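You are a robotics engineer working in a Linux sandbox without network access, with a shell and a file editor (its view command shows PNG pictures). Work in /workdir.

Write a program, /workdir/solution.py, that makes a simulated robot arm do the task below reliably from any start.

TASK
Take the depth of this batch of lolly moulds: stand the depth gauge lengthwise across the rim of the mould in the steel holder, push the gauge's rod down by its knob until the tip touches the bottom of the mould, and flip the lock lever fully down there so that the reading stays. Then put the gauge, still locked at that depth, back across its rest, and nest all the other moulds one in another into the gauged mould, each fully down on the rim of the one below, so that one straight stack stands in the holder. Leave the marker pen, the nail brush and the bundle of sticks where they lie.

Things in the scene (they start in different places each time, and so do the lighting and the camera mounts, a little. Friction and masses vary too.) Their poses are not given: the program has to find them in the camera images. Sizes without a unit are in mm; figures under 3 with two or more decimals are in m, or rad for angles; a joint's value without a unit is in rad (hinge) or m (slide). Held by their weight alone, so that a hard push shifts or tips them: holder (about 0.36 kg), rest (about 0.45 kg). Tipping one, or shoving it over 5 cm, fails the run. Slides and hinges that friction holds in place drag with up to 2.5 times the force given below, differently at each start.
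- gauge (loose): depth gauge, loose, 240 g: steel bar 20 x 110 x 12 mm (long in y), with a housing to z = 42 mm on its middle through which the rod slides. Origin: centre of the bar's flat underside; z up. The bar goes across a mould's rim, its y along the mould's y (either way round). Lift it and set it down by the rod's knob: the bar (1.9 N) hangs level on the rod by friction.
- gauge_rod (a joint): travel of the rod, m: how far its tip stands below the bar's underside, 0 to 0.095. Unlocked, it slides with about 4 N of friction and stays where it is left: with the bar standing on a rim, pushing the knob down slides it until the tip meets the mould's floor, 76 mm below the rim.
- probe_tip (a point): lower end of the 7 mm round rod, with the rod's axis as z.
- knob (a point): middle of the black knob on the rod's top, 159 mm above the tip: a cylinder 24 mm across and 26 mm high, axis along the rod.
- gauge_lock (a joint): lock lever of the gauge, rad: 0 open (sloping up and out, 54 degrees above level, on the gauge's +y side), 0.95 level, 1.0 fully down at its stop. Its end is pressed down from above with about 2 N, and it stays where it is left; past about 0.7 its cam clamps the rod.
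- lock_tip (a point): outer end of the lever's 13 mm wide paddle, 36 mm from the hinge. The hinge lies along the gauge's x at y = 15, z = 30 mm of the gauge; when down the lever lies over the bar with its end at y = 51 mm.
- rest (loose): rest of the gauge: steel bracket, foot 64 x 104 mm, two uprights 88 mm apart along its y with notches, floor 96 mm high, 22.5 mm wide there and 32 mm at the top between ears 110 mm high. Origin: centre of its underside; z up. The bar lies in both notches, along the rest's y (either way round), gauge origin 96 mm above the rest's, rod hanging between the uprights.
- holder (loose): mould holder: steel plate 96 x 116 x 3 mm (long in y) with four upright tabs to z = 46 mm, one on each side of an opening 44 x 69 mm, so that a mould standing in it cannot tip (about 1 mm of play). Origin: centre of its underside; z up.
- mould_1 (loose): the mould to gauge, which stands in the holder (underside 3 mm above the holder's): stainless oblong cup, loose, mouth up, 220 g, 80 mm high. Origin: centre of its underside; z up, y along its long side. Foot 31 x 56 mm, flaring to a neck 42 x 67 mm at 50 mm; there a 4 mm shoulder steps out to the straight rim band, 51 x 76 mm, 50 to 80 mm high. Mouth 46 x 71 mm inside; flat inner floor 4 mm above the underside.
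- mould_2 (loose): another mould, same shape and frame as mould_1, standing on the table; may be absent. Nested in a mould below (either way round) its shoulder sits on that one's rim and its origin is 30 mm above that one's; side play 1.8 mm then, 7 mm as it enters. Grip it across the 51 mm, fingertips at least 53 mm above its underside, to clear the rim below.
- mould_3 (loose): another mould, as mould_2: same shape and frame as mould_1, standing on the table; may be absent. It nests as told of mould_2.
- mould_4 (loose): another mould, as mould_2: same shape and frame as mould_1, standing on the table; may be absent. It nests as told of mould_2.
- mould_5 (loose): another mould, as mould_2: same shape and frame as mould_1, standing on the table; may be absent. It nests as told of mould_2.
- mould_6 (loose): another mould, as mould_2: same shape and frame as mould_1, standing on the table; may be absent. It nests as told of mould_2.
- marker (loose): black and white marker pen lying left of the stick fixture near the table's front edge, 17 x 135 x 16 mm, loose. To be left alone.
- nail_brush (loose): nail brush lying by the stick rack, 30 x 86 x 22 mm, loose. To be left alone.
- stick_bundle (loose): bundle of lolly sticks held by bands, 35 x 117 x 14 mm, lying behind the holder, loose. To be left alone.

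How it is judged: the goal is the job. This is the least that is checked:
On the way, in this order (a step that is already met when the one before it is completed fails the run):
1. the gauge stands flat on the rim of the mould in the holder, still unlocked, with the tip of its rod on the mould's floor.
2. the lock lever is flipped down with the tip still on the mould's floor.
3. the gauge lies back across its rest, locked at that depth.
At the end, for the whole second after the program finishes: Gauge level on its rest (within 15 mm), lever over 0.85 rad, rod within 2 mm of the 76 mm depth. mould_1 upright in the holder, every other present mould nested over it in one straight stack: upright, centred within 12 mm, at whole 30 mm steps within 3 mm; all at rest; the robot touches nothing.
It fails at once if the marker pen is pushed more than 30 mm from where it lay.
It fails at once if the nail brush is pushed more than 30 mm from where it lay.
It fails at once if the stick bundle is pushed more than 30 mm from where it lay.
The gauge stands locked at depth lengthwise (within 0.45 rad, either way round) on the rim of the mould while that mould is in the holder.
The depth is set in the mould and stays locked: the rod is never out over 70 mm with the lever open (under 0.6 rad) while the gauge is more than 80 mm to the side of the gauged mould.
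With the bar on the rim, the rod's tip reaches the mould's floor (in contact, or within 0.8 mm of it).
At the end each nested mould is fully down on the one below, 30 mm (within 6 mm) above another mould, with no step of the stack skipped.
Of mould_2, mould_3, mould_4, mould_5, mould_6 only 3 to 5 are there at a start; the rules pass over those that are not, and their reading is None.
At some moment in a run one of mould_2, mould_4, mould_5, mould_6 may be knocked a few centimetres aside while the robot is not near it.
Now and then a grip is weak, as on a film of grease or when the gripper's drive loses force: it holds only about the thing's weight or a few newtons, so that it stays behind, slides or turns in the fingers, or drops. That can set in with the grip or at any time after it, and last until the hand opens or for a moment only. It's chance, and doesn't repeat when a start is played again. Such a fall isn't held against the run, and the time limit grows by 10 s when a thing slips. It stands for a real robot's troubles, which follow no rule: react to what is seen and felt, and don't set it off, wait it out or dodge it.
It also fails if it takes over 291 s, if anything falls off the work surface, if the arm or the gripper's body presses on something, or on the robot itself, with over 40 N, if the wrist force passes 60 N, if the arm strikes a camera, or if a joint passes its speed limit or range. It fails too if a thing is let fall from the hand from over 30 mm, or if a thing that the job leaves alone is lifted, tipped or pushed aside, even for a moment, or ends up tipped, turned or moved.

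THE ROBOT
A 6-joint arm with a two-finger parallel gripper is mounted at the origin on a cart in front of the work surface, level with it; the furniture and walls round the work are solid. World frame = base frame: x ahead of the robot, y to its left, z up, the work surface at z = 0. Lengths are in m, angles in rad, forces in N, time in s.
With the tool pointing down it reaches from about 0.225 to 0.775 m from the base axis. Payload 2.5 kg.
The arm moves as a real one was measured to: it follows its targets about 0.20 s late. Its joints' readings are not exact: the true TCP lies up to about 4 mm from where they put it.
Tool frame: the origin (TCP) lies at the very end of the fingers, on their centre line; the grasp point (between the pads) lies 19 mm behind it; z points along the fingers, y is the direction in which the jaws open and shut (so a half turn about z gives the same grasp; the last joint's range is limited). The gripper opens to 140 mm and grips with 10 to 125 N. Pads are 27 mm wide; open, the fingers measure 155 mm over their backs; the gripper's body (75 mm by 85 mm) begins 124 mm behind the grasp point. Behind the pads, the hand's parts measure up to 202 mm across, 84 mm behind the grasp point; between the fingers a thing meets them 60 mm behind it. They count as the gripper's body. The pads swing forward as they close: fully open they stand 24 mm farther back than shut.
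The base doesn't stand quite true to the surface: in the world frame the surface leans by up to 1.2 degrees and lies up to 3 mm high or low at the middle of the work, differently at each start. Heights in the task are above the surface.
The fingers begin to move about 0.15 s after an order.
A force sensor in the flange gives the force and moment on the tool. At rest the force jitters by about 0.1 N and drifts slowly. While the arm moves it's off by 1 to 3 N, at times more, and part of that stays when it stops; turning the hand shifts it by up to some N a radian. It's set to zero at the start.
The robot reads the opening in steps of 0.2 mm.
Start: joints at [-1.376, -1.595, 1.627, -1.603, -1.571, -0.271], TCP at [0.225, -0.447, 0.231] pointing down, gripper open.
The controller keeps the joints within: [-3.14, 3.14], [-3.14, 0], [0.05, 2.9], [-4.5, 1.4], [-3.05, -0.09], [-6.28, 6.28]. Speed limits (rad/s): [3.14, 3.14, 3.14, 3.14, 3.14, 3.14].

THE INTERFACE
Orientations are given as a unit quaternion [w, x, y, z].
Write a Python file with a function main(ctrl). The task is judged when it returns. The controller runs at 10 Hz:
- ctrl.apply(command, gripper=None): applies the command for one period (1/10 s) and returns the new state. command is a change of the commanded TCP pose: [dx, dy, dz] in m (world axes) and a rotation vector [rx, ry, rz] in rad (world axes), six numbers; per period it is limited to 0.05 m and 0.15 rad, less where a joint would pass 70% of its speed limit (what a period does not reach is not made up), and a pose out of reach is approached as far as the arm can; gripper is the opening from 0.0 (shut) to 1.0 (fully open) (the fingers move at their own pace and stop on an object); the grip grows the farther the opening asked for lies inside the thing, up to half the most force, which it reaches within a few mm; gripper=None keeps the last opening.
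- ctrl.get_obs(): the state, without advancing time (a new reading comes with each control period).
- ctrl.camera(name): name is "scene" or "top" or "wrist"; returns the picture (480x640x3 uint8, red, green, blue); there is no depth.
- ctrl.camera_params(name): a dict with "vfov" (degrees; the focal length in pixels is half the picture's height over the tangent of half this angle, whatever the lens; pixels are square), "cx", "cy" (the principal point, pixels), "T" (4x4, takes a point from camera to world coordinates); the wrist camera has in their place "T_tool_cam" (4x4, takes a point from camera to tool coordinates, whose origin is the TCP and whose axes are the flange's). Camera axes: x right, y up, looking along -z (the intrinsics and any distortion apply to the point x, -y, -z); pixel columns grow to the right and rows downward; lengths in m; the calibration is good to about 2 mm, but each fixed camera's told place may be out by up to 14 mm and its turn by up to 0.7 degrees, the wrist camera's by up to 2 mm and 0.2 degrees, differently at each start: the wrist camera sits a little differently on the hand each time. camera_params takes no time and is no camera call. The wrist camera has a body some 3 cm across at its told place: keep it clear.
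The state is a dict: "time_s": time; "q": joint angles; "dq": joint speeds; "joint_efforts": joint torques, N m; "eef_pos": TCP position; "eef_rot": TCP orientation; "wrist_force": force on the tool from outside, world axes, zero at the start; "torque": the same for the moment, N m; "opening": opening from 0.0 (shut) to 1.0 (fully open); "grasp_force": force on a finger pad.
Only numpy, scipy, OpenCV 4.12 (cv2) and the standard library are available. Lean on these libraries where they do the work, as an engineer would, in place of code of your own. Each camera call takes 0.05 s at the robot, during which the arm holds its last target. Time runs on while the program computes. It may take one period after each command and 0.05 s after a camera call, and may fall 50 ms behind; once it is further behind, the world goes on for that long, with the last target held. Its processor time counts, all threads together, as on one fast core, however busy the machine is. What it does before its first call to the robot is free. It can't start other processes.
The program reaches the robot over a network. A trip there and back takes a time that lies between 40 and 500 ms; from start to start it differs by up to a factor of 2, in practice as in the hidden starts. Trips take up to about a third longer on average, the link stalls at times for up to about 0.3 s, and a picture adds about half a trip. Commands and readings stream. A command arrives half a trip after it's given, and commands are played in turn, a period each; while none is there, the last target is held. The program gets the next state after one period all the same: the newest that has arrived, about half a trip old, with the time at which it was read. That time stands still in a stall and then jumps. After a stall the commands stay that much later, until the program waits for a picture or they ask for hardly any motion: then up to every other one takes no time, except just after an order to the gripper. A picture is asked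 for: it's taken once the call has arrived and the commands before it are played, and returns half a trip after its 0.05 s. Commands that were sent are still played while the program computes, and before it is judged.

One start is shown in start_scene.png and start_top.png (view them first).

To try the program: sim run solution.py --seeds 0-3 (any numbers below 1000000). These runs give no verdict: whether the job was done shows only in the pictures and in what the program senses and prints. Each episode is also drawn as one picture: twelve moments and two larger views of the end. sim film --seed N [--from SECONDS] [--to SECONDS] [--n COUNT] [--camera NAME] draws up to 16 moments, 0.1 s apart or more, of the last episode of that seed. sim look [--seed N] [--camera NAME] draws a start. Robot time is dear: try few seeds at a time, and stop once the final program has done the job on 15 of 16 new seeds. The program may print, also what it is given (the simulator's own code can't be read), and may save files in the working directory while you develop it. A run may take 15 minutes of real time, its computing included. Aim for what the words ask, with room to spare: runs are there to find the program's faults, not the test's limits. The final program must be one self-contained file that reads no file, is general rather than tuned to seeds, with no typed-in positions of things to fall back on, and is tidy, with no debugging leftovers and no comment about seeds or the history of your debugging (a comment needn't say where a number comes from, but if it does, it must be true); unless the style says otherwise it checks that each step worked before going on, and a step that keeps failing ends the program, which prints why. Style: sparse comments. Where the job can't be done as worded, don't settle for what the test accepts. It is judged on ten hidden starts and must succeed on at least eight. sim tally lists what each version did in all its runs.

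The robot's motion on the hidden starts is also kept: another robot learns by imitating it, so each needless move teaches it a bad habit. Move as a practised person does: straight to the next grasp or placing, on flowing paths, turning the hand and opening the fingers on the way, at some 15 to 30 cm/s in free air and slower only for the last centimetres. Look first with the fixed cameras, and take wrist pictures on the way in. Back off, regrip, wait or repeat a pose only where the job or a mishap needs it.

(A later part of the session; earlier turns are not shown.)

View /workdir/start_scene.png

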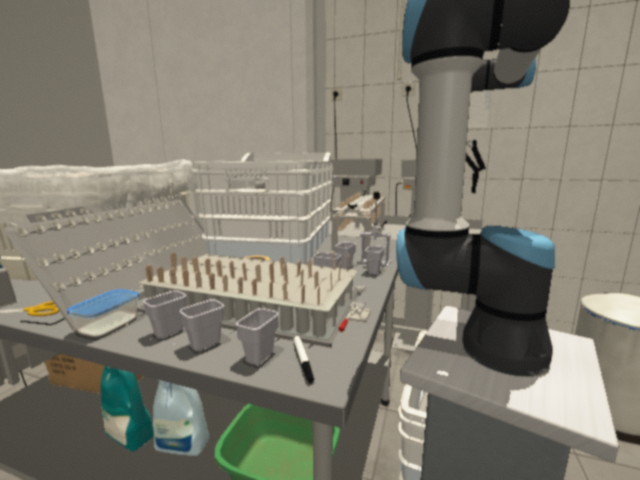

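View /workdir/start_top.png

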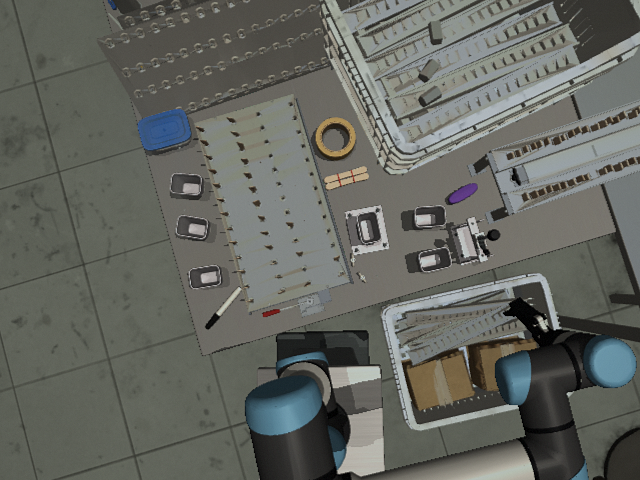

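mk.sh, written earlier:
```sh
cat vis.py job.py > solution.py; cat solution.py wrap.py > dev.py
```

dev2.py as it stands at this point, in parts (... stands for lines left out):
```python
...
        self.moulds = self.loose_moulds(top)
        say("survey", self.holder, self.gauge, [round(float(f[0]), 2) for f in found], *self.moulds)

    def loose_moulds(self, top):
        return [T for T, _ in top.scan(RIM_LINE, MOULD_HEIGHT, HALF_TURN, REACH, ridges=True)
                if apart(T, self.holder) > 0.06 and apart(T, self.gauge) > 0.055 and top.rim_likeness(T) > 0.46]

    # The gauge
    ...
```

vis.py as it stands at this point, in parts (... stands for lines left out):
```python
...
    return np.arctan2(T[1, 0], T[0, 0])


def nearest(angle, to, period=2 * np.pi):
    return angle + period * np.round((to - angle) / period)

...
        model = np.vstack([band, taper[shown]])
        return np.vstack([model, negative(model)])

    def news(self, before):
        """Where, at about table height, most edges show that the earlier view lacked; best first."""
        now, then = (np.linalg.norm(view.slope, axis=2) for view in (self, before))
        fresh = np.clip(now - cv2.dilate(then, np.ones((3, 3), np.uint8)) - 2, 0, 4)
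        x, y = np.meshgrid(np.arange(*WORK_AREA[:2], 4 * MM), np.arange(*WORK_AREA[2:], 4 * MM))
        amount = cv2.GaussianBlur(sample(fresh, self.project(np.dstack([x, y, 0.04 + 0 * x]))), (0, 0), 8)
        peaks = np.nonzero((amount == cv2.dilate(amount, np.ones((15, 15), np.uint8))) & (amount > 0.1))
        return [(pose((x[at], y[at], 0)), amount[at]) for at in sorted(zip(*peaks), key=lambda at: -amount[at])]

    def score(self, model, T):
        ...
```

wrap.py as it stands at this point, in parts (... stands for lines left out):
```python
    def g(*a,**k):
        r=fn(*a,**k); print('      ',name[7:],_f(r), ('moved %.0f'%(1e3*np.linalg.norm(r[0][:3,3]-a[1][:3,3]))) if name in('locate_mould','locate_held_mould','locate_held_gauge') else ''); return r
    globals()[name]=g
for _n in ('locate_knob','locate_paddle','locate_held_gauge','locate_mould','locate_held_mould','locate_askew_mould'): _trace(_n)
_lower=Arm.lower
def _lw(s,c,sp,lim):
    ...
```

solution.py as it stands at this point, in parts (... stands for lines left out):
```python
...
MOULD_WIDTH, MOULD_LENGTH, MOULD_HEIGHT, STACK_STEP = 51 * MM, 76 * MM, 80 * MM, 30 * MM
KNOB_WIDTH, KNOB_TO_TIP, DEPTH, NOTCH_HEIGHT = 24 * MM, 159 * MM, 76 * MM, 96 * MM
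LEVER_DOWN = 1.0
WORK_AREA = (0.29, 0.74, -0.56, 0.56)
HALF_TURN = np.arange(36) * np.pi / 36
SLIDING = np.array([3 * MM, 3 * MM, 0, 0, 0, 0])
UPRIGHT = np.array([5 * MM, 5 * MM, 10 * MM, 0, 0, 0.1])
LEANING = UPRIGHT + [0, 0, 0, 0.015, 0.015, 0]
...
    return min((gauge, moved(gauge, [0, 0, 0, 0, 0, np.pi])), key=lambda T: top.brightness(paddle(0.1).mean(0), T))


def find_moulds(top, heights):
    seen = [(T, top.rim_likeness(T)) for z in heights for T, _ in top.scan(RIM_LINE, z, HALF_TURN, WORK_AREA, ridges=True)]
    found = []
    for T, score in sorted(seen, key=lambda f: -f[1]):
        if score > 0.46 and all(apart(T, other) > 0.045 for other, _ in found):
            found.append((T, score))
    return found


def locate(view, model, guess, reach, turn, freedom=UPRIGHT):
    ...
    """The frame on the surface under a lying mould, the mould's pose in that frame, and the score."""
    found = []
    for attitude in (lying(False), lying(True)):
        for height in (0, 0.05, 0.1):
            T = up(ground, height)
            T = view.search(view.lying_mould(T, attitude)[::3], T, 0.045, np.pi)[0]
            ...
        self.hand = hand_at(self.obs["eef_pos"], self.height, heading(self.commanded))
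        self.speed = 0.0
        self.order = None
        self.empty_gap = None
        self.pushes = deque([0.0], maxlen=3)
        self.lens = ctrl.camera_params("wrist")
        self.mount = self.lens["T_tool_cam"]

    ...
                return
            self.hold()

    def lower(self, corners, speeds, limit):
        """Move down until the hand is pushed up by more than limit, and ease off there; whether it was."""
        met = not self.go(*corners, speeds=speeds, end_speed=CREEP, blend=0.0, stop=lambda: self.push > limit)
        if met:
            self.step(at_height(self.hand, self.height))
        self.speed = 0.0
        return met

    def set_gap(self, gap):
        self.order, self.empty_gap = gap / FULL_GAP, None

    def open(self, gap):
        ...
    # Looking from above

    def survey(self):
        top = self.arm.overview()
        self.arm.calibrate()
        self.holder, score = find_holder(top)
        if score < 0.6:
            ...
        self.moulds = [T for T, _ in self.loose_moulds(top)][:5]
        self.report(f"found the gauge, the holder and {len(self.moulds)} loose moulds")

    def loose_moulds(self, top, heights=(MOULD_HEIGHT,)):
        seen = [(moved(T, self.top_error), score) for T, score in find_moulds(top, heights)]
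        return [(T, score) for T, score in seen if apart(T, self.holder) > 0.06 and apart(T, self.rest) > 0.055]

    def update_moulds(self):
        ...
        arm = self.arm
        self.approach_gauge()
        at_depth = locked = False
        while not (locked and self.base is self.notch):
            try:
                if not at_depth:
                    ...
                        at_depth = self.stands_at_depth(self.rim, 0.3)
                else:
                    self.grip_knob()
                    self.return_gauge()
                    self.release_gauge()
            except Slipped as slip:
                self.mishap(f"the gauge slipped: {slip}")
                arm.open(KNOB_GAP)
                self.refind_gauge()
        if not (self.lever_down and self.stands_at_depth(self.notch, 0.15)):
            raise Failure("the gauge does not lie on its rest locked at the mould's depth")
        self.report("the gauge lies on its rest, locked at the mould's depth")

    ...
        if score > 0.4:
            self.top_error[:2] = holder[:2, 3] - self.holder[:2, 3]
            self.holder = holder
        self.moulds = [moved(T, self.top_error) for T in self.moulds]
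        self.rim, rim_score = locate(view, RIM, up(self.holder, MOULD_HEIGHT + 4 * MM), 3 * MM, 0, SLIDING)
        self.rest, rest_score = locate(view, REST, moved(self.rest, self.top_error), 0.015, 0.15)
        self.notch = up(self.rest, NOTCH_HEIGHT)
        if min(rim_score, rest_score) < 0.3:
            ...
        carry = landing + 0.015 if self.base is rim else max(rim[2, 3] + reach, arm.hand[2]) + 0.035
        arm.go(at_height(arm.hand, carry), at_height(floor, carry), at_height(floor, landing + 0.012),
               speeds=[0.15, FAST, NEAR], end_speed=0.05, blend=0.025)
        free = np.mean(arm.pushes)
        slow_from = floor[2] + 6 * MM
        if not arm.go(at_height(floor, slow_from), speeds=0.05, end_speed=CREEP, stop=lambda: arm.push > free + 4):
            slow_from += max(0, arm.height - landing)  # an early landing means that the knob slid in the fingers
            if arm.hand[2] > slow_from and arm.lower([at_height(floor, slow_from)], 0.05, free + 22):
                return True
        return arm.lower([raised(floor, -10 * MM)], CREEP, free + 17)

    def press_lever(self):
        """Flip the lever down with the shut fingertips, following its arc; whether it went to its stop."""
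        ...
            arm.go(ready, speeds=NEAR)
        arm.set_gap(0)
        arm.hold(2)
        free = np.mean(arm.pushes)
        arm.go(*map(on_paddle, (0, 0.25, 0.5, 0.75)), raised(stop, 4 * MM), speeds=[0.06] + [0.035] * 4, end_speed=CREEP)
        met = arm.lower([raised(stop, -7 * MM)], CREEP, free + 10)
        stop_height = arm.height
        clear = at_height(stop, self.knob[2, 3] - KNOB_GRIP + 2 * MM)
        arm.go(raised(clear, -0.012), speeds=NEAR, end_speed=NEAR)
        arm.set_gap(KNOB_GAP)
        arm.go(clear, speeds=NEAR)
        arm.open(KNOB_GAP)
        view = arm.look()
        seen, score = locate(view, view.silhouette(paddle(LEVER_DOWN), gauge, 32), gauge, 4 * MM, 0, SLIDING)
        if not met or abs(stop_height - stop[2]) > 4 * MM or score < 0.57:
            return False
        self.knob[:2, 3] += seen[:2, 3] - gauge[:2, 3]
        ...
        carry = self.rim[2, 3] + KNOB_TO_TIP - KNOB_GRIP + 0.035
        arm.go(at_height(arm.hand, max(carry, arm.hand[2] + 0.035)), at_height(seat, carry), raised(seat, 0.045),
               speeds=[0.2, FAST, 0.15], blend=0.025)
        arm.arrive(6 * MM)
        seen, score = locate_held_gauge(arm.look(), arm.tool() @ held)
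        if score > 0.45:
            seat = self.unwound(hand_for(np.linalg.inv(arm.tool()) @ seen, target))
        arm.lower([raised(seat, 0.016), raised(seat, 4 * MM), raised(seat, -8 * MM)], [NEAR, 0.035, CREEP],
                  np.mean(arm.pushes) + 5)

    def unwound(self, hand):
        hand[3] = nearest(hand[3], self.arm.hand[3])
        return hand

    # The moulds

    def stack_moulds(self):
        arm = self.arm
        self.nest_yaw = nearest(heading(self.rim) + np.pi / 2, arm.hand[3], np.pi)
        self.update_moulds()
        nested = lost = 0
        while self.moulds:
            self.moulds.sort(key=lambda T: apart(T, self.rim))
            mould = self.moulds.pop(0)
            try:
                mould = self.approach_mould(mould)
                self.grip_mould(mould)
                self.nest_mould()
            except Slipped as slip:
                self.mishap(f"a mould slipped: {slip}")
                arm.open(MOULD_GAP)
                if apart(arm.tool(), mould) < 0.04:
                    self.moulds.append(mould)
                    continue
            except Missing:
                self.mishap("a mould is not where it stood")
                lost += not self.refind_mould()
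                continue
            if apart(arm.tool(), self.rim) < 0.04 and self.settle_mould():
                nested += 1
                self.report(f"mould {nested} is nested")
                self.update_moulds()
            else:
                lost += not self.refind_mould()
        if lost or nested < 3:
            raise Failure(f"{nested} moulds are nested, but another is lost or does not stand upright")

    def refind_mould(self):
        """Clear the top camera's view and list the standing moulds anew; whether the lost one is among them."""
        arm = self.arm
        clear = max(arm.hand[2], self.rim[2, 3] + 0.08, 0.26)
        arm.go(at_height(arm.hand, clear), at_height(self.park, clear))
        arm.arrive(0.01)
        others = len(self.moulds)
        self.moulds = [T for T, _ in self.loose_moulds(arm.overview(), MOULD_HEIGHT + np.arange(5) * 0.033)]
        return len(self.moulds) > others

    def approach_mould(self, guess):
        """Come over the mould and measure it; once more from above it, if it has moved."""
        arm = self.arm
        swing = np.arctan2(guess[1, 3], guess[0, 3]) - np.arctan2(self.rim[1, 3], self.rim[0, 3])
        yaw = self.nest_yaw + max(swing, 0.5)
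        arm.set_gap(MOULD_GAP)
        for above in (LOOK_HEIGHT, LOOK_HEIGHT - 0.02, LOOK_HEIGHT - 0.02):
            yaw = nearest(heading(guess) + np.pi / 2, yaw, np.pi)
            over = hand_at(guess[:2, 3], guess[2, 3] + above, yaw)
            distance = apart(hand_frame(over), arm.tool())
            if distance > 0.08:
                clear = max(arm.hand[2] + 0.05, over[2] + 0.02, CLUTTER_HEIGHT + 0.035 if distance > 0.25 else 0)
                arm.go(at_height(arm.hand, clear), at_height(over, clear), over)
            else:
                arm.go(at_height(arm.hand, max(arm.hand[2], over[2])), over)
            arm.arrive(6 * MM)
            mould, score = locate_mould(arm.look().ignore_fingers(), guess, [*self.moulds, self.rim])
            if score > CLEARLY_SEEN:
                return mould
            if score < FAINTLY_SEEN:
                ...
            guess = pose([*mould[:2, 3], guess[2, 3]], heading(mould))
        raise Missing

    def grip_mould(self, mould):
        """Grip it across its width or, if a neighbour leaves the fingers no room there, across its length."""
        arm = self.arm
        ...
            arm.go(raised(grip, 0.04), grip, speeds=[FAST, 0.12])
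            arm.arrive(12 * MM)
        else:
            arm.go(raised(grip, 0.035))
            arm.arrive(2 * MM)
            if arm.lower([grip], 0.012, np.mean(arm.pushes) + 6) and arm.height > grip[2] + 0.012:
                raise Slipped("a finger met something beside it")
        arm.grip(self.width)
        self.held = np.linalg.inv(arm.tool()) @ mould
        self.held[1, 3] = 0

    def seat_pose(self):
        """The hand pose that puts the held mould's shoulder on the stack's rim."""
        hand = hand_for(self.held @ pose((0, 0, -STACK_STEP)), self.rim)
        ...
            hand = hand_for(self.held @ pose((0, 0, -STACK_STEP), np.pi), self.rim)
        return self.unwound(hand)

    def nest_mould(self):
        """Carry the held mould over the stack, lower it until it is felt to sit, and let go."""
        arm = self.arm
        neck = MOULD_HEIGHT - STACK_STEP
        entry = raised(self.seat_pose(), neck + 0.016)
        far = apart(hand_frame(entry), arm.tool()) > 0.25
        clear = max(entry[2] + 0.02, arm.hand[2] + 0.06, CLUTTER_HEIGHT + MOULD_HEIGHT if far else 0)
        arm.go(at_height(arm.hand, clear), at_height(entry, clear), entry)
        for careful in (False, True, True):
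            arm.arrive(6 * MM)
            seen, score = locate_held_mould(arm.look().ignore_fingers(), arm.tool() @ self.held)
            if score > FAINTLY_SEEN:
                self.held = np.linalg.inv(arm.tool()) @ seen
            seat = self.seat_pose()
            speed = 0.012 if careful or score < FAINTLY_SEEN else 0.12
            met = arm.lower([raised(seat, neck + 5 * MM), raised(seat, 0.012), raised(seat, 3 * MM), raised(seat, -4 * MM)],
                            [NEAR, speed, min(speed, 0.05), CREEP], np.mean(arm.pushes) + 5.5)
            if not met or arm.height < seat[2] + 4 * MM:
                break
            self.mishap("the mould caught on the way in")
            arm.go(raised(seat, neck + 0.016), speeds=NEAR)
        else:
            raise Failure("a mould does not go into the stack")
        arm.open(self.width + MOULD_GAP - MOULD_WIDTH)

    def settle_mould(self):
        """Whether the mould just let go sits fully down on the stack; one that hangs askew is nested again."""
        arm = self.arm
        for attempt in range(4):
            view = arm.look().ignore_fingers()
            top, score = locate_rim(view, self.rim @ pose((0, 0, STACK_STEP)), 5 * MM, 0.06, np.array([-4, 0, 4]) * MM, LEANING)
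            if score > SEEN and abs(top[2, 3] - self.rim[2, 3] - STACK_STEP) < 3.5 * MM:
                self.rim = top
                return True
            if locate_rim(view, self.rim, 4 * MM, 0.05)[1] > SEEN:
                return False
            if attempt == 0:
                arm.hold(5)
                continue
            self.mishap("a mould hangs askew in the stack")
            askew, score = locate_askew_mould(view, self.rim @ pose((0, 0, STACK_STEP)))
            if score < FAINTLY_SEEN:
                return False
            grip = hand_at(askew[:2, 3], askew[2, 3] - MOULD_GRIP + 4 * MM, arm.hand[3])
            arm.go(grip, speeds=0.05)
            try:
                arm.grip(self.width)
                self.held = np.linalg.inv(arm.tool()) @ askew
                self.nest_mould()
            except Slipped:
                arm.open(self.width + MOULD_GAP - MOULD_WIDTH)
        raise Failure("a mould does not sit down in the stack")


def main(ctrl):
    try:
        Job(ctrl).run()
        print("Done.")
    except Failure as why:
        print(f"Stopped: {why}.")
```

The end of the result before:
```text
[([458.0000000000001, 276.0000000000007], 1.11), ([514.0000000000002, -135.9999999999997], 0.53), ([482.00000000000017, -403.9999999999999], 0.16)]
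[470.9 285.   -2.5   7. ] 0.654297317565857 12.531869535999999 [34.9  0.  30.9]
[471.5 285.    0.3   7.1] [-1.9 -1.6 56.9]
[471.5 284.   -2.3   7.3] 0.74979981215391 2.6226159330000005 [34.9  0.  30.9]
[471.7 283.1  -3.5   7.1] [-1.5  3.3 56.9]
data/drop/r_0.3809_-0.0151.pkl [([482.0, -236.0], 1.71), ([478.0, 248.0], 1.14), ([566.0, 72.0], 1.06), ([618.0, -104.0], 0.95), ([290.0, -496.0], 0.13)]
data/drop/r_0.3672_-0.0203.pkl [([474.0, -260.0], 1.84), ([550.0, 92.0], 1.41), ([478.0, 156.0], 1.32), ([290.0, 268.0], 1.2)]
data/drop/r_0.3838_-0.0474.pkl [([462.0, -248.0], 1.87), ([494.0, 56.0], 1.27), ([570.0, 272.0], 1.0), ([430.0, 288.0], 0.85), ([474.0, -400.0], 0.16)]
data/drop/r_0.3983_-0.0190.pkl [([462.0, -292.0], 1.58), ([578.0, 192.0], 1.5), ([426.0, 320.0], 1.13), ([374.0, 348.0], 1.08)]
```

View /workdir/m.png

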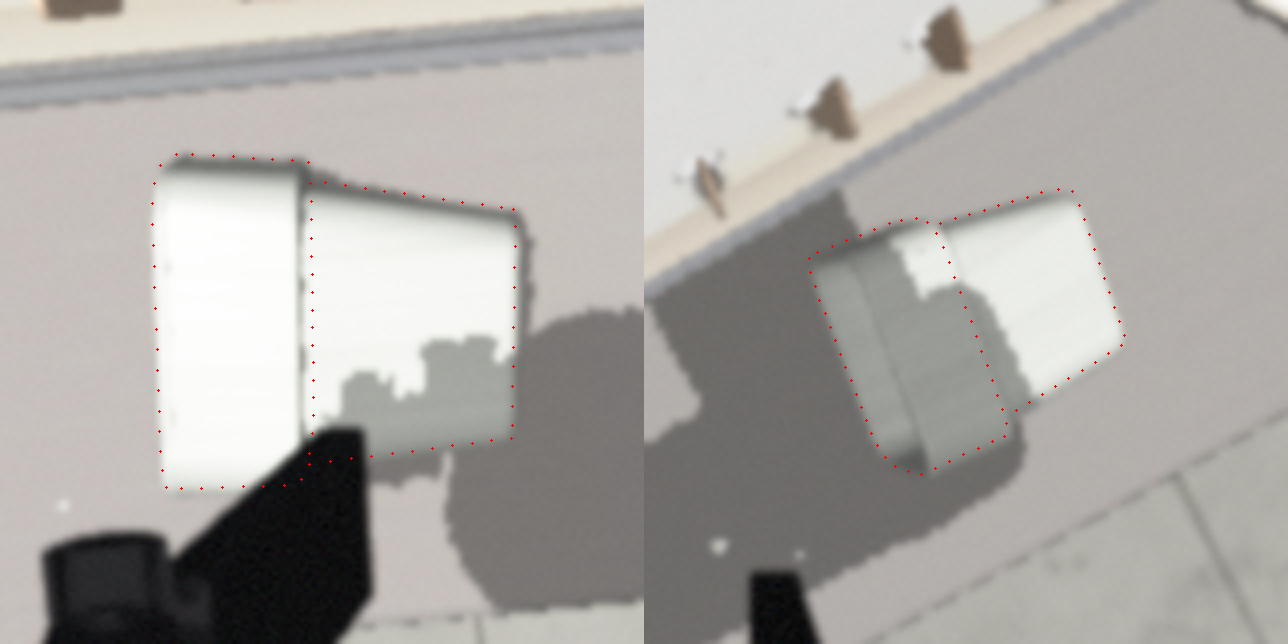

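```bash
cd /workdir; python3 - <<'E'
j=open('job.py').read()
def rep(a,b,n=1):
    global j
    assert j.count(a)>=1,a
    j=j.replace(a,b)
rep("for height in (0, 0.05, 0.1):","for height in SURFACES:")
rep("WORK_AREA = (0.29, 0.74, -0.56, 0.56)\n","WORK_AREA = (0.29, 0.74, -0.56, 0.56)\nSURFACES = (0.0, 0.1)  # heights at which a dropped mould may come to rest\n")
rep('''def find_moulds(top, heights):
    seen = [(T, top.rim_likeness(T)) for z in heights for T, _ in top.scan(RIM_LINE, z, HALF_TURN, WORK_AREA, ridges=True)]
    found = []
    for T, score in sorted(seen, key=lambda f: -f[1]):
        if score > 0.46 and all(apart(T, other) > 0.045 for other, _ in found):
            found.append((T, score))
    return found
''','''def find_moulds(top):
    seen = [(T, top.rim_likeness(T)) for T, _ in top.scan(RIM_LINE, MOULD_HEIGHT, HALF_TURN, WORK_AREA, ridges=True)]
    return sorted((f for f in seen if f[1] > 0.46), key=lambda f: -f[1])
''')
rep('''    def loose_moulds(self, top, heights=(MOULD_HEIGHT,)):
        seen = [(moved(T, self.top_error), score) for T, score in find_moulds(top, heights)]
''','''    def loose_moulds(self, top):
        seen = [(moved(T, self.top_error), score) for T, score in find_moulds(top)]
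''')
rep('''        top = self.arm.overview()
        self.arm.calibrate()''','''        top = self.first_view = self.arm.overview()
        self.arm.calibrate()''')
rep('''        self.moulds = [moved(T, self.top_error) for T in self.moulds]
''','''        self.moulds = [moved(T, self.top_error) for T in self.moulds]
        self.places = list(self.moulds)
''')
# Arm
a=j.index('    def lower(self');b=j.index('    def set_gap')
j=j[:a]+'''    def lower(self, goal, zones, extra_force):
        """Move down to just past goal until pushed back by extra_force, and ease off there; whether it was.

        Each zone is a height over goal and the speed on the way to it. The move also ends if the grip shifts.
        """
        limit = np.mean(self.pushes) + extra_force
        corners = [at_height(goal, min(goal[2] + over, self.hand[2])) for over, _ in zones]
        self.go(*corners, speeds=[speed for _, speed in zones], end_speed=CREEP, blend=0.0,
                stop=lambda: self.push > limit or self.grip_shifted())
        met = self.push > limit
        if met or self.grip_shifted():
            self.step(at_height(self.hand, self.height))
        self.speed = 0.0
        return met

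    def note_grip(self):
        self.noted = self.gap, self.obs["grasp_force"]

    def grip_shifted(self):
        return bool(self.noted) and (abs(self.gap - self.noted[0]) > 0.5 * MM or abs(self.obs["grasp_force"] - self.noted[1]) > 6)

'''+j[b:]
rep("self.order, self.empty_gap = gap / FULL_GAP, None","self.order, self.empty_gap, self.noted = gap / FULL_GAP, None, None")
rep("        self.empty_gap = None\n        self.pushes","        self.empty_gap = None\n        self.noted = None\n        self.pushes")
# gauge
rep("while not (locked and self.base is self.notch):","while not (locked and self.stands_at_depth(self.notch, 0.15)):")
rep('''                    self.return_gauge()
                    self.release_gauge()
''','''                    self.return_gauge()
                    self.release_gauge()
                    if not self.stands_at_depth(self.notch, 0.15):
                        self.mishap("the gauge does not lie level on its rest")
''')
rep('''        if not (self.lever_down and self.stands_at_depth(self.notch, 0.15)):
            raise Failure("the gauge does not lie on its rest locked at the mould's depth")''','''        if not self.lever_down:
            raise Failure("the gauge's lever has come open")''')
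rep('''        free = np.mean(arm.pushes)
        slow_from = floor[2] + 6 * MM
        if not arm.go(at_height(floor, slow_from), speeds=0.05, end_speed=CREEP, stop=lambda: arm.push > free + 4):
            slow_from += max(0, arm.height - landing)  # an early landing means that the knob slid in the fingers
            if arm.hand[2] > slow_from and arm.lower([at_height(floor, slow_from)], 0.05, free + 22):
                return True
        return arm.lower([raised(floor, -10 * MM)], CREEP, free + 17)
''','''        free, margin = np.mean(arm.pushes), 6 * MM
        if not arm.go(raised(floor, margin), speeds=0.05, end_speed=CREEP, stop=lambda: arm.push > free + 4):
            margin += max(0, arm.height - landing - 2 * MM)  # the bar lands early if the knob slid in the fingers
        return arm.lower(floor, [(margin, 0.05), (-13 * MM, CREEP)], free + 17)
''')
rep("    def lower(self, goal, zones, extra_force):\n        \"\"\"Move down to just past goal until pushed back by extra_force,","    def lower(self, goal, zones, limit):\n        \"\"\"Move down onto goal until the hand is pushed up by more than limit,")
rep("        limit = np.mean(self.pushes) + extra_force\n","")
rep('''        arm.go(*map(on_paddle, (0, 0.25, 0.5, 0.75)), raised(stop, 4 * MM), speeds=[0.06] + [0.035] * 4, end_speed=CREEP)
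        met = arm.lower([raised(stop, -7 * MM)], CREEP, free + 10)''','''        arm.go(*map(on_paddle, (0, 0.25, 0.5, 0.75)), raised(stop, 5 * MM), speeds=[0.06] + [0.035] * 4, end_speed=CREEP)
        met = arm.lower(stop, [(-8 * MM, CREEP)], free + 10)''')
rep("abs(stop_height - stop[2]) > 4 * MM","stop_height > stop[2] + 5.5 * MM")
a=j.index('        arm.arrive(6 * MM)\n        seen, score = locate_held_gauge');b=j.index('    def unwound')
j=j[:a]+'''        while True:
            arm.arrive(6 * MM)
            arm.note_grip()
            seen, score = locate_held_gauge(arm.look(), arm.tool() @ held)
            if score > SEEN:
                seat = self.unwound(hand_for(np.linalg.inv(arm.tool()) @ seen, target))
            met = arm.lower(seat, [(0.02, NEAR), (7 * MM, 0.04), (-10 * MM, CREEP)], np.mean(arm.pushes) + 5)
            if met and arm.height > seat[2] + 9 * MM:
                self.mishap("the gauge caught on the rest")
                arm.go(raised(seat, 0.045), speeds=NEAR)
            elif not met and arm.grip_shifted():
                self.mishap("the gauge shifted in the fingers")
            else:
                break
        if met:
            self.notch[2, 3] += arm.height - seat[2]

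'''+j[b:]
a=j.index('    def stack_moulds');b=j.index('    def approach_mould')
j=j[:a]+'''    def stack_moulds(self):
        arm = self.arm
        self.nest_yaw = nearest(heading(self.rim) + np.pi / 2, arm.hand[3], np.pi)
        self.update_moulds()
        nested = lost = 0
        while self.moulds or lost:
            if not self.moulds:
                self.moulds, lost = [self.recover_mould()], lost - 1
            self.moulds.sort(key=lambda T: apart(T, self.rim))
            mould = self.approach_mould(self.moulds.pop(0))
            if mould is None:
                self.mishap("a mould does not stand where it stood")
                lost += 1
                continue
            try:
                self.grip_mould(mould)
                self.nest_mould()
            except Slipped as slip:
                self.mishap(f"a mould slipped: {slip}")
                arm.open(self.width + MOULD_GAP - MOULD_WIDTH)
                if apart(arm.tool(), mould) < 0.04:
                    self.moulds.append(mould)
                    continue
                if apart(arm.tool(), self.rim) > 0.02:
                    self.travel(hand_at(self.rim[:2, 3], self.rim[2, 3] + 0.1, self.nest_yaw))
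                    arm.arrive(2 * MM)
            if self.settle_mould():
                nested += 1
                self.report(f"mould {nested} is nested")
                self.update_moulds()
            else:
                lost += 1
        if nested < 3:
            raise Failure(f"only {nested} loose moulds were found")

    def travel(self, goal):
        """Take the empty hand up, across and down to goal."""
        arm = self.arm
        distance = np.linalg.norm(goal[:2] - arm.hand[:2])
        if distance < 0.08:
            arm.go(at_height(arm.hand, max(arm.hand[2], goal[2])), goal)
            return
        clear = max(min(arm.hand[2] + 0.05, 0.28), goal[2] + 0.02, CLUTTER_HEIGHT + 0.035 if distance > 0.25 else 0)
        arm.go(at_height(arm.hand, clear), at_height(goal, clear), goal)

'''+j[b:]
a=j.index('    def approach_mould');b=j.index('    def grip_mould')
j=j[:a]+'''    def approach_mould(self, guess):
        """Come over the mould and measure it, once more if it is half hidden; None if it is not there."""
        arm = self.arm
        yaw = self.nest_yaw + max(azimuth(guess) - azimuth(self.rim), 0.5)
        arm.set_gap(MOULD_GAP)
        for _ in range(3):
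            yaw = nearest(heading(guess) + np.pi / 2, yaw, np.pi)
            self.travel(hand_at(guess[:2, 3], guess[2, 3] + LOOK_HEIGHT, yaw))
            arm.arrive(6 * MM)
            mould, score = locate_mould(arm.look().ignore_fingers(), guess, [*self.moulds, self.rim])
            if score > CLEARLY_SEEN:
                return mould
            if score < FAINTLY_SEEN:
                break
            guess = pose([*mould[:2, 3], guess[2, 3]], heading(mould))
        return None

'''+j[b:]
rep('''        else:
            arm.go(raised(grip, 0.035))
            arm.arrive(2 * MM)
            if arm.lower([grip], 0.012, np.mean(arm.pushes) + 6) and arm.height > grip[2] + 0.012:
                raise Slipped("a finger met something beside it")
''','''        elif self.feel_down(grip, 0.03) > 0.012:
            raise Slipped("a finger met something beside it")
''')
rep('''    def seat_pose(self):''','''    def feel_down(self, goal, height):
        """Go to this height over goal and creep down from there; how far short of goal the hand is stopped."""
        arm = self.arm
        arm.go(at_height(goal, max(arm.hand[2], goal[2] + height)), raised(goal, height))
        arm.arrive(MM)
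        return arm.height - goal[2] if arm.lower(goal, [(0, CREEP)], np.mean(arm.pushes) + 5) else 0.0

    def seat_pose(self):''')
a=j.index('    def nest_mould');b=j.index('def main')
j=j[:a]+'''    def nest_mould(self):
        """Carry the held mould into the stack's mouth, lower it until it is felt to sit, and let go."""
        arm = self.arm
        neck = MOULD_HEIGHT - STACK_STEP
        seat = self.seat_pose()
        far = apart(hand_frame(seat), arm.tool()) > 0.25
        clear = max(seat[2] + neck + 0.04, arm.hand[2] + 0.06, CLUTTER_HEIGHT + MOULD_HEIGHT if far else 0)
        arm.go(at_height(arm.hand, clear), at_height(seat, clear), raised(seat, neck), raised(seat, MOULD_GRIP + 3 * MM),
               speeds=[FAST, FAST, 0.15, NEAR], blend=0.025)
        speed = 0.06
        while True:
            arm.arrive(6 * MM)
            arm.note_grip()
            seen, score = locate_held_mould(arm.look().ignore_fingers(), arm.tool() @ self.held)
            if score > FAINTLY_SEEN:
                self.held = np.linalg.inv(arm.tool()) @ seen
            else:
                speed = CREEP
            seat = self.seat_pose()
            met = arm.lower(seat, [(0.02, speed), (4 * MM, speed), (-4 * MM, CREEP)], np.mean(arm.pushes) + 5.5)
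            if met and arm.height > seat[2] + 4 * MM:
                self.mishap("a mould caught on its way in")
                arm.go(raised(arm.hand, 0.01), speeds=NEAR)
                speed = CREEP
            elif not met and arm.grip_shifted():
                self.mishap("a mould shifted in the fingers")
            else:
                break
        arm.open(self.width + MOULD_GAP - MOULD_WIDTH)

    def settle_mould(self):
        """Whether one more mould sits fully down on the stack; one that hangs askew in it is nested again."""
        arm, waited = self.arm, False
        while True:
            view = arm.look().ignore_fingers()
            seated = self.rim @ pose((0, 0, STACK_STEP))
            for expected in (seated, self.rim):
                rim, score = locate_rim(view, expected, 0.01, 0.06, np.array([-3, 3]) * MM, LEANING)
                if score > SEEN and abs(rim[2, 3] - expected[2, 3]) < 3.5 * MM:
                    self.rim = rim
                    return expected is seated
            if not waited:
                arm.hold(5)
                waited = True
                continue
            self.mishap("a mould hangs askew in the stack")
            askew, score = locate_askew_mould(view, seated)
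            if score < FAINTLY_SEEN:
                raise Failure("the top of the stack is not to be made out")
            self.feel_down(hand_at(askew[:2, 3], askew[2, 3] - MOULD_GRIP + 4 * MM, arm.hand[3]), 0.03)
            try:
                arm.grip(self.width)
                self.held = np.linalg.inv(arm.tool()) @ askew
                self.nest_mould()
            except Slipped:
                arm.open(self.width + MOULD_GAP - MOULD_WIDTH)

    # Moulds that were knocked over or dropped

    def recover_mould(self):
        """Find a lost mould from above, stand it up if it lies, and tell where it stands."""
        arm = self.arm
        arm.set_gap(FULL_GAP)
        self.travel(self.park)
        arm.arrive(2 * MM)
        spots = [moved(T, self.top_error) for T in arm.overview().news(self.first_view, WORK_AREA)]
        for spot in [T for T in spots if apart(T, self.rim) > 0.06 and apart(T, self.rest) > 0.05][:3]:
            for _ in range(4):
                self.travel(hand_at(spot[:2, 3], 0.26, azimuth(spot) - np.pi / 2))
                arm.arrive(2 * MM)
                view = arm.look().ignore_fingers()
                mould, score = best_of(locate_mould(view, up(spot, z + MOULD_HEIGHT), [self.rim]) for z in SURFACES)
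                if score > CLEARLY_SEEN:
                    return mould
                ground, attitude, score = locate_lying_mould(view, spot)
                if score < CLEARLY_SEEN:
                    break
                try:
                    if self.grip_lying_mould(ground, attitude):
                        spot = self.stand_up()
                except Slipped as slip:
                    self.mishap(f"the lying mould slipped: {slip}")
                    spot = pose([*arm.hand[:2], 0])
                arm.open(FULL_GAP * 0.75)
                arm.go(at_height(arm.hand, 0.2))
        raise Failure("a mould is lost, or lies so that it cannot be stood up")

    def grip_lying_mould(self, ground, attitude):
        """Grip it across its band from above. If something is in the hand's way, drag the mould from it instead."""
        arm, mould = self.arm, ground @ attitude
        width = MOULD_LENGTH if abs(attitude[1, 1]) > 0.5 else MOULD_WIDTH
        band = mould[:3, 3] - 14 * MM * mould[:3, 2]
        grip = hand_at(band, band[2] - 16 * MM, nearest(heading(ground), azimuth(ground) - 1))
        arm.set_gap(width + 13 * MM)
        arm.go(at_height(grip, arm.hand[2]))
        moment = arm.obs["torque"]
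        if self.feel_down(grip, 0.065) < 0.01:
            arm.grip(width)
            self.held = np.linalg.inv(arm.tool()) @ mould
            return True
        self.mishap("there is no room for the hand beside the lying mould")
        away = np.sign((moment - arm.met_moment) @ ground[:3, 0]) * ground[:3, 1]
        ends = hand_at(ground[:2, 3] - 8 * MM * ground[:2, 0], ground[2, 3] + 0.012, nearest(grip[3] + np.pi / 2, azimuth(ground) - 1, np.pi))
        arm.go(at_height(arm.hand, 0.2))
        arm.set_gap(MOULD_HEIGHT + 16 * MM)
        if self.feel_down(ends, 0.065) > 0.012:
            raise Failure("a lying mould is hemmed in")
        arm.grip(MOULD_HEIGHT - 4 * MM)
        start, shift = arm.hand, np.r_[0.025 * away[:2], 0, 0, 0]
        arm.go(raised(start, 3 * MM), raised(start + shift, 3 * MM), raised(start + shift, MM), speeds=0.04)
        arm.arrive(MM)
        return False

    def stand_up(self):
        """Turn the held mould upright and set it down at the outermost place where one stood, the hand leaning outward."""
        arm = self.arm
        place = max(self.places, key=lambda T: abs(azimuth(T) - azimuth(self.rim)))
        outward = azimuth(place) + np.sign(azimuth(place) - azimuth(self.rim)) * np.pi / 2
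        spot = pose([*(place[:2, 3] + 0.012 * np.array([np.cos(outward), np.sin(outward)])), 0])
        down = hand_at(spot[:2, 3], MOULD_HEIGHT, nearest(outward + np.pi, azimuth(place) - 1), -1.3)
        down[:3] -= hand_frame(down)[:3, :3] @ self.held[:3, 3]
        over = hand_at(down, 0.22, down[3])
        arm.go(at_height(arm.hand, 0.22), over, raised(down, 0.1), speeds=[0.2, 0.2, 0.12])
        self.feel_down(raised(down, -0.012), 0.028)
        return spot


'''+j[b:]
rep("            self.step(at_height(self.hand, self.height))\n        self.speed = 0.0\n        return met","            self.met_moment = self.obs[\"torque\"]\n            self.step(at_height(self.hand, self.height))\n        self.speed = 0.0\n        return met")
open('job.py','w').write(j)
s=open('vis.py').read()
s=s.replace("def news(self, before):","def news(self, before, area):").replace("*WORK_AREA[:2]","*area[:2]").replace("*WORK_AREA[2:]","*area[2:]").replace("(amount > 0.1)","(amount > 0.3)")
s=s.replace("[(pose((x[at], y[at], 0)), amount[at]) for at in","[pose((x[at], y[at], 0)) for at in")
s=s.replace("def nearest(",'def azimuth(T):\n    return np.arctan2(T[1, 3], T[0, 3])\n\n\ndef nearest(')
open('vis.py','w').write(s)
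w=open('wrap.py').read()
w=w.replace("c[-1][2]","c[2]").replace("over_end","over").replace("'locate_askew_mould')","'locate_askew_mould','locate_lying_mould')")
open('wrap.py','w').write(w)
E
sh mk.sh; time sim run dev.py --seeds 12,16,17,18
```

```text
seed 12: ran (146.36 s, 4.26 s of it while the program computed)
  peaks (forces smoothed over 0.04 s; joint_speed as a share of its limit): {'wrist_N': 28.88, 'joint_speed': 0.55}
  printed:
    key 0.3388_-0.0178
      0.0 s: found the gauge, the holder and 5 loose moulds
           knob [ 474.1 -384.2  237.4   93. ] 0.899 
           paddle [ 472.9 -384.4  104.7   93.4] 0.000 0.769 
           lower True z=143.9 over=-5.9 F=25 grasp=64
           knob [ 507.  -137.4  167.9  105.5] 0.853 
           paddle [ 506.5 -137.4   85.8  106.2] 0.000 0.819 
           lower True z=119.4 over=0.8 F=17 grasp=9
           held_gauge [ 476.1 -386.2  148.1   92.6] 0.830 moved 2
           lower True z=164.4 over=-6.4 F=7 grasp=62
           knob [ 475.4 -384.6  183.2   93. ] 0.858 
           paddle [ 476.1 -384.5   98.3   94.3] 1.000 0.849 
     22.5 s: the gauge lies on its rest, locked at the mould's depth
           mould [ 529.8 -287.2   83.8    8.5] 0.696 moved 4
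           held_mould [ 507.3 -135.2  145.2  -74.5] 0.469 moved 2
           lower True z=91.5 over=0.6 F=20 grasp=64
           top [ 507.2 -135.2  116.9  105.4] [-0.9  0.6 31.2]
     31.9 s: mould 1 is nested
           mould [ 411.  -288.4   82.5    3.4] 0.707 moved 3
           held_mould [ 506.5 -134.7  174.7  -74.8] 0.465 moved 1
           lower True z=122.1 over=-0.9 F=18 grasp=64
           top [ 506.4 -134.7  146.7  105.6] [-0.8  0.5 29.8]
     41.6 s: mould 2 is nested
           mould [515.4 291.7  78.6   6.9] 0.684 moved 7
           held_mould [ 505.6 -134.4  199.9  -74.5] 0.451 moved 4
           lower True z=157.5 over=-0.5 F=11 grasp=70
           top [ 505.9 -134.8  176.6  105.8] [-0.5 -0.1 29.9]
     52.5 s: mould 3 is nested
           mould [457.  271.8  81.   89.7] 0.259 moved 69
     55.7 s: a mould does not stand where it stood
           mould [616.6 314.4  80.1 169.8] 0.714 moved 6
           held_mould [ 505.1 -134.2  235.4  105.5] 0.476 moved 1
           lower True z=181.7 over=-0.7 F=12 grasp=65
           top [ 505.1 -134.2  206.9  106. ] [-0.8  0.6 30.3]
     65.6 s: mould 4 is nested
           mould [483.8 243.5  84.9 105.2] 0.280 moved 31
           mould [509.7 243.6 193.  105.4] 0.259 moved 54
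           lying_mould [471.1 284.2   2.3   7.4] [34.9  0.  30.9  0. ] 0.771 
           lower True z=39.6 over=25.1 F=12 grasp=3
     84.9 s: there is no room for the hand beside the lying mould
           lower False z=17.1 over=2.8 F=0 grasp=0
           mould [483.1 243.7  73.9 105.3] 0.285 moved 31
           mould [489.2 239.2 172.6 105.4] 0.290 moved 38
           lying_mould [469.6 308.8   1.7   7. ] [34.9  0.  30.9  0. ] 0.798 
           lower False z=16.5 over=2.7 F=0 grasp=0
           lower True z=62.0 over=11.9 F=13 grasp=65
           mould [378.7 289.8  77.3 125.7] 0.642 moved 9
           mould [309.5 328.3 157.9  15.1] 0.295 moved 89
           mould [379.9 287.1  76.6 124.3] 0.669 moved 3
           held_mould [ 504.1 -133.8  265.2  106.4] 0.476 moved 1
           lower True z=212.2 over=-0.8 F=14 grasp=64
           top [ 504.4 -133.6  237.1  106.3] [-0.6  0.6 30.2]
    143.8 s: mould 5 is nested
    Done.
seed 16: ran (53.68 s, 1.64 s of it while the program computed)
  peaks (forces smoothed over 0.04 s; joint_speed as a share of its limit): {'wrist_N': 33.78, 'joint_speed': 0.48}
  printed:
    key 0.3543_-0.0181
      0.0 s: found the gauge, the holder and 3 loose moulds
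           knob [ 466.5 -399.7  229.2   86.9] 0.678 
           paddle [ 467.4 -399.8  100.4   87.1] 0.120 0.745 
           lower True z=151.0 over=0.4 F=26 grasp=64
           knob [ 490.8 -150.5  171.1  100.9] 0.842 
           paddle [ 491.4 -150.4   86.6  101.3] 0.120 0.703 
           lower True z=121.3 over=-0.5 F=13 grasp=6
           held_gauge [ 470.2 -400.6  144.4   85.6] 0.799 moved 2
           lower True z=167.9 over=2.0 F=8 grasp=62
           knob [ 468.9 -399.3  188.1   86.9] 0.835 
           paddle [ 469.9 -399.3  102.3   88.1] 1.000 0.851 
     20.8 s: the gauge lies on its rest, locked at the mould's depth
           mould [ 524.  -290.6   85.4  176.6] 0.662 moved 8
           held_mould [ 489.8 -150.   146.1  101.2] 0.412 moved 1
           lower True z=93.6 over=0.0 F=17 grasp=64
           top [ 491.1 -149.8  117.3  100.9] [ 0.6  0.4 29.7]
     29.9 s: mould 1 is nested
           mould [ 414.4 -287.5   84.8   11.8] 0.681 moved 7
           held_mould [ 490.7 -149.7  176.5  -79.1] 0.416 moved 2
           lower True z=123.2 over=0.7 F=15 grasp=64
           top [ 491.5 -149.6  148.2  100.3] [ 0.4  0.2 30.9]
     39.6 s: mould 2 is nested
           mould [617.7 326.2  80.1 170.3] 0.673 moved 6
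           held_mould [ 491.2 -149.5  206.7   99.9] 0.424 moved 1
           lower True z=153.2 over=-0.7 F=12 grasp=65
           top [ 491.7 -149.7  177.7  100.3] [ 0.2 -0.1 29.5]
     51.0 s: mould 3 is nested
    Done.
seed 17: ran (101.68 s, 3.02 s of it while the program computed)
  peaks (forces smoothed over 0.04 s; joint_speed as a share of its limit): {'wrist_N': 29.86, 'joint_speed': 0.55}
  printed:
    key 0.3677_-0.0374
      0.0 s: found the gauge, the holder and 4 loose moulds
           knob [ 479.8 -402.8  217.8   86.1] 0.887 
           paddle [ 479.1 -402.8   92.7   83.1] 0.000 0.755 
           lower True z=144.5 over=-2.4 F=23 grasp=63
           knob [ 461.7 -147.6  163.4  111.4] 0.841 
           paddle [ 461.3 -147.8   82.9  114.8] 0.000 0.817 
           lower True z=115.7 over=1.6 F=19 grasp=10
           held_gauge [ 480.  -400.4  137.3   83.7] 0.808 moved 1
           lower True z=154.3 over=-2.8 F=9 grasp=62
           knob [ 480.2 -400.6  174.6   86.1] 0.867 
           paddle [ 480.5 -400.5   89.9   85.8] 1.000 0.852 
     22.4 s: the gauge lies on its rest, locked at the mould's depth
           mould [ 533.1 -285.4   78.3    8.4] 0.662 moved 3
           held_mould [ 462.2 -146.4  140.6  -68.6] 0.459 moved 2
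           lower True z=89.7 over=2.5 F=22 grasp=64
           top [ 464.  -146.6  112.8  111.8] [ 0.9  0.1 30.8]
     32.0 s: mould 1 is nested
           mould [ 401.7 -294.5   76.1   -0.5] 0.655 moved 5
           held_mould [ 463.1 -146.4  173.3  -68.3] 0.455 moved 3
           lower True z=119.2 over=2.5 F=13 grasp=64
           top [ 465.1 -146.8  142.1  112.2] [ 1.2 -0.2 29.3]
     41.2 s: mould 2 is nested
           mould [386.9 218.6  80.6 105.1] 0.279 moved 47
     44.4 s: a mould does not stand where it stood
           mould [506.1 319.9  86.6 173.7] 0.653 moved 8
           held_mould [ 464.3 -147.1  200.1  112. ] 0.459 moved 1
           lower True z=148.4 over=0.5 F=12 grasp=64
           top [ 464.6 -147.1  173.1  112.4] [-0.5 -0.3 31. ]
     54.0 s: mould 3 is nested
           mould [371.3 215.1 100.8 105.1] 0.272 moved 75
           mould [369.5 212.2 160.8 105.2] 0.259 moved 75
           lying_mould [ 312.2  257.4   23.6 -165.9] [34.9  0.  30.9  0. ] 0.558 
           lower False z=37.6 over=1.9 F=0 grasp=0
           lower True z=76.8 over=27.2 F=8 grasp=65
           mould [392.3 264.9  84.6 124.4] 0.699 moved 13
           mould [401.4 259.5 201.4 125. ] 0.300 moved 31
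           mould [392.9 263.6  85.6 123.2] 0.686 moved 2
           held_mould [ 464.3 -147.7  230.6  113.1] 0.445 moved 0
           lower True z=179.2 over=-0.4 F=16 grasp=63
           top [ 464.8 -147.8  202.8  112.5] [ 0.1 -0.7 29.7]
     99.1 s: mould 4 is nested
    Done.
seed 18: ran (75.91 s, 1.61 s of it while the program computed)
  peaks (forces smoothed over 0.04 s; joint_speed as a share of its limit): {'wrist_N': 25.84, 'joint_speed': 0.48}
  printed:
    key 0.3301_-0.0430
      0.0 s: found the gauge, the holder and 5 loose moulds
           knob [ 453.7 -389.   230.6   77.9] 0.857 
           paddle [ 454.3 -389.    97.6   76.5] 0.000 0.784 
           lower True z=146.2 over=-2.8 F=24 grasp=64
           knob [ 465.7 -143.4  168.   107.9] 0.866 
           paddle [ 465.7 -143.5   85.1  109.5] 0.000 0.809 
           lower True z=117.6 over=-1.1 F=21 grasp=11
           held_gauge [ 456.7 -389.9  139.7   78.1] 0.828 moved 4
           lower True z=161.7 over=-3.4 F=7 grasp=62
           knob [ 455.1 -389.3  181.2   77.9] 0.860 
           paddle [ 456.6 -389.4   94.2   78.2] 1.000 0.843 
     22.3 s: the gauge lies on its rest, locked at the mould's depth
           mould [ 413.2 -286.2   78.6    3.5] 0.673 moved 3
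           held_mould [ 465.3 -142.1  143.   -72.3] 0.405 moved 1
           lower True z=89.8 over=0.6 F=15 grasp=64
           top [ 464.9 -142.6  114.8  108. ] [-0.9  0.  30.9]
     31.8 s: mould 1 is nested
           mould [ 536.6 -295.8   81.7  171.1] 0.660 moved 2
           held_mould [ 464.2 -142.1  173.2  107.5] 0.419 moved 1
           lower True z=120.2 over=-0.6 F=19 grasp=64
           top [ 464.2 -142.5  144.6  107.8] [-0.8  0.1 29.8]
     40.7 s: mould 2 is nested
           mould [368.8 250.3  80.9  -1.2] 0.612 moved 8
           held_mould [ 463.  -142.4  197.5  -72.7] 0.421 moved 5
           lower True z=156.2 over=0.1 F=10 grasp=71
           top [ 463.9 -142.7  174.4  107.7] [-0.3 -0.2 29.8]
     51.1 s: mould 3 is nested
           mould [505.8 316.6  83.3   9.9] 0.622 moved 8
           held_mould [ 462.7 -142.3  233.1  -72.6] 0.402 moved 1
           lower True z=180.1 over=0.5 F=17 grasp=64
           top [ 463.5 -142.8  204.2  107.6] [-0.4 -0.1 29.9]
     61.9 s: mould 4 is nested
           mould [619.9 328.   86.  171. ] 0.621 moved 9
           held_mould [ 462.6 -142.8  257.   107.2] 0.409 moved 5
           lower True z=215.0 over=-0.8 F=10 grasp=71
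           top [ 462.8 -143.   235.   107.9] [-0.7 -0.2 30.8]
     73.4 s: mould 5 is nested
    Done.
seed 12 drawn, picture: /workdir/pics/film_38_12.png
seed 16 drawn, picture: /workdir/pics/film_38_16.png
seed 17 drawn, picture: /workdir/pics/film_38_17.png
seed 18 drawn, picture: /workdir/pics/film_38_18.png
4 run

real	5m59.217s
user	0m0.054s
sys	0m0.022s
```

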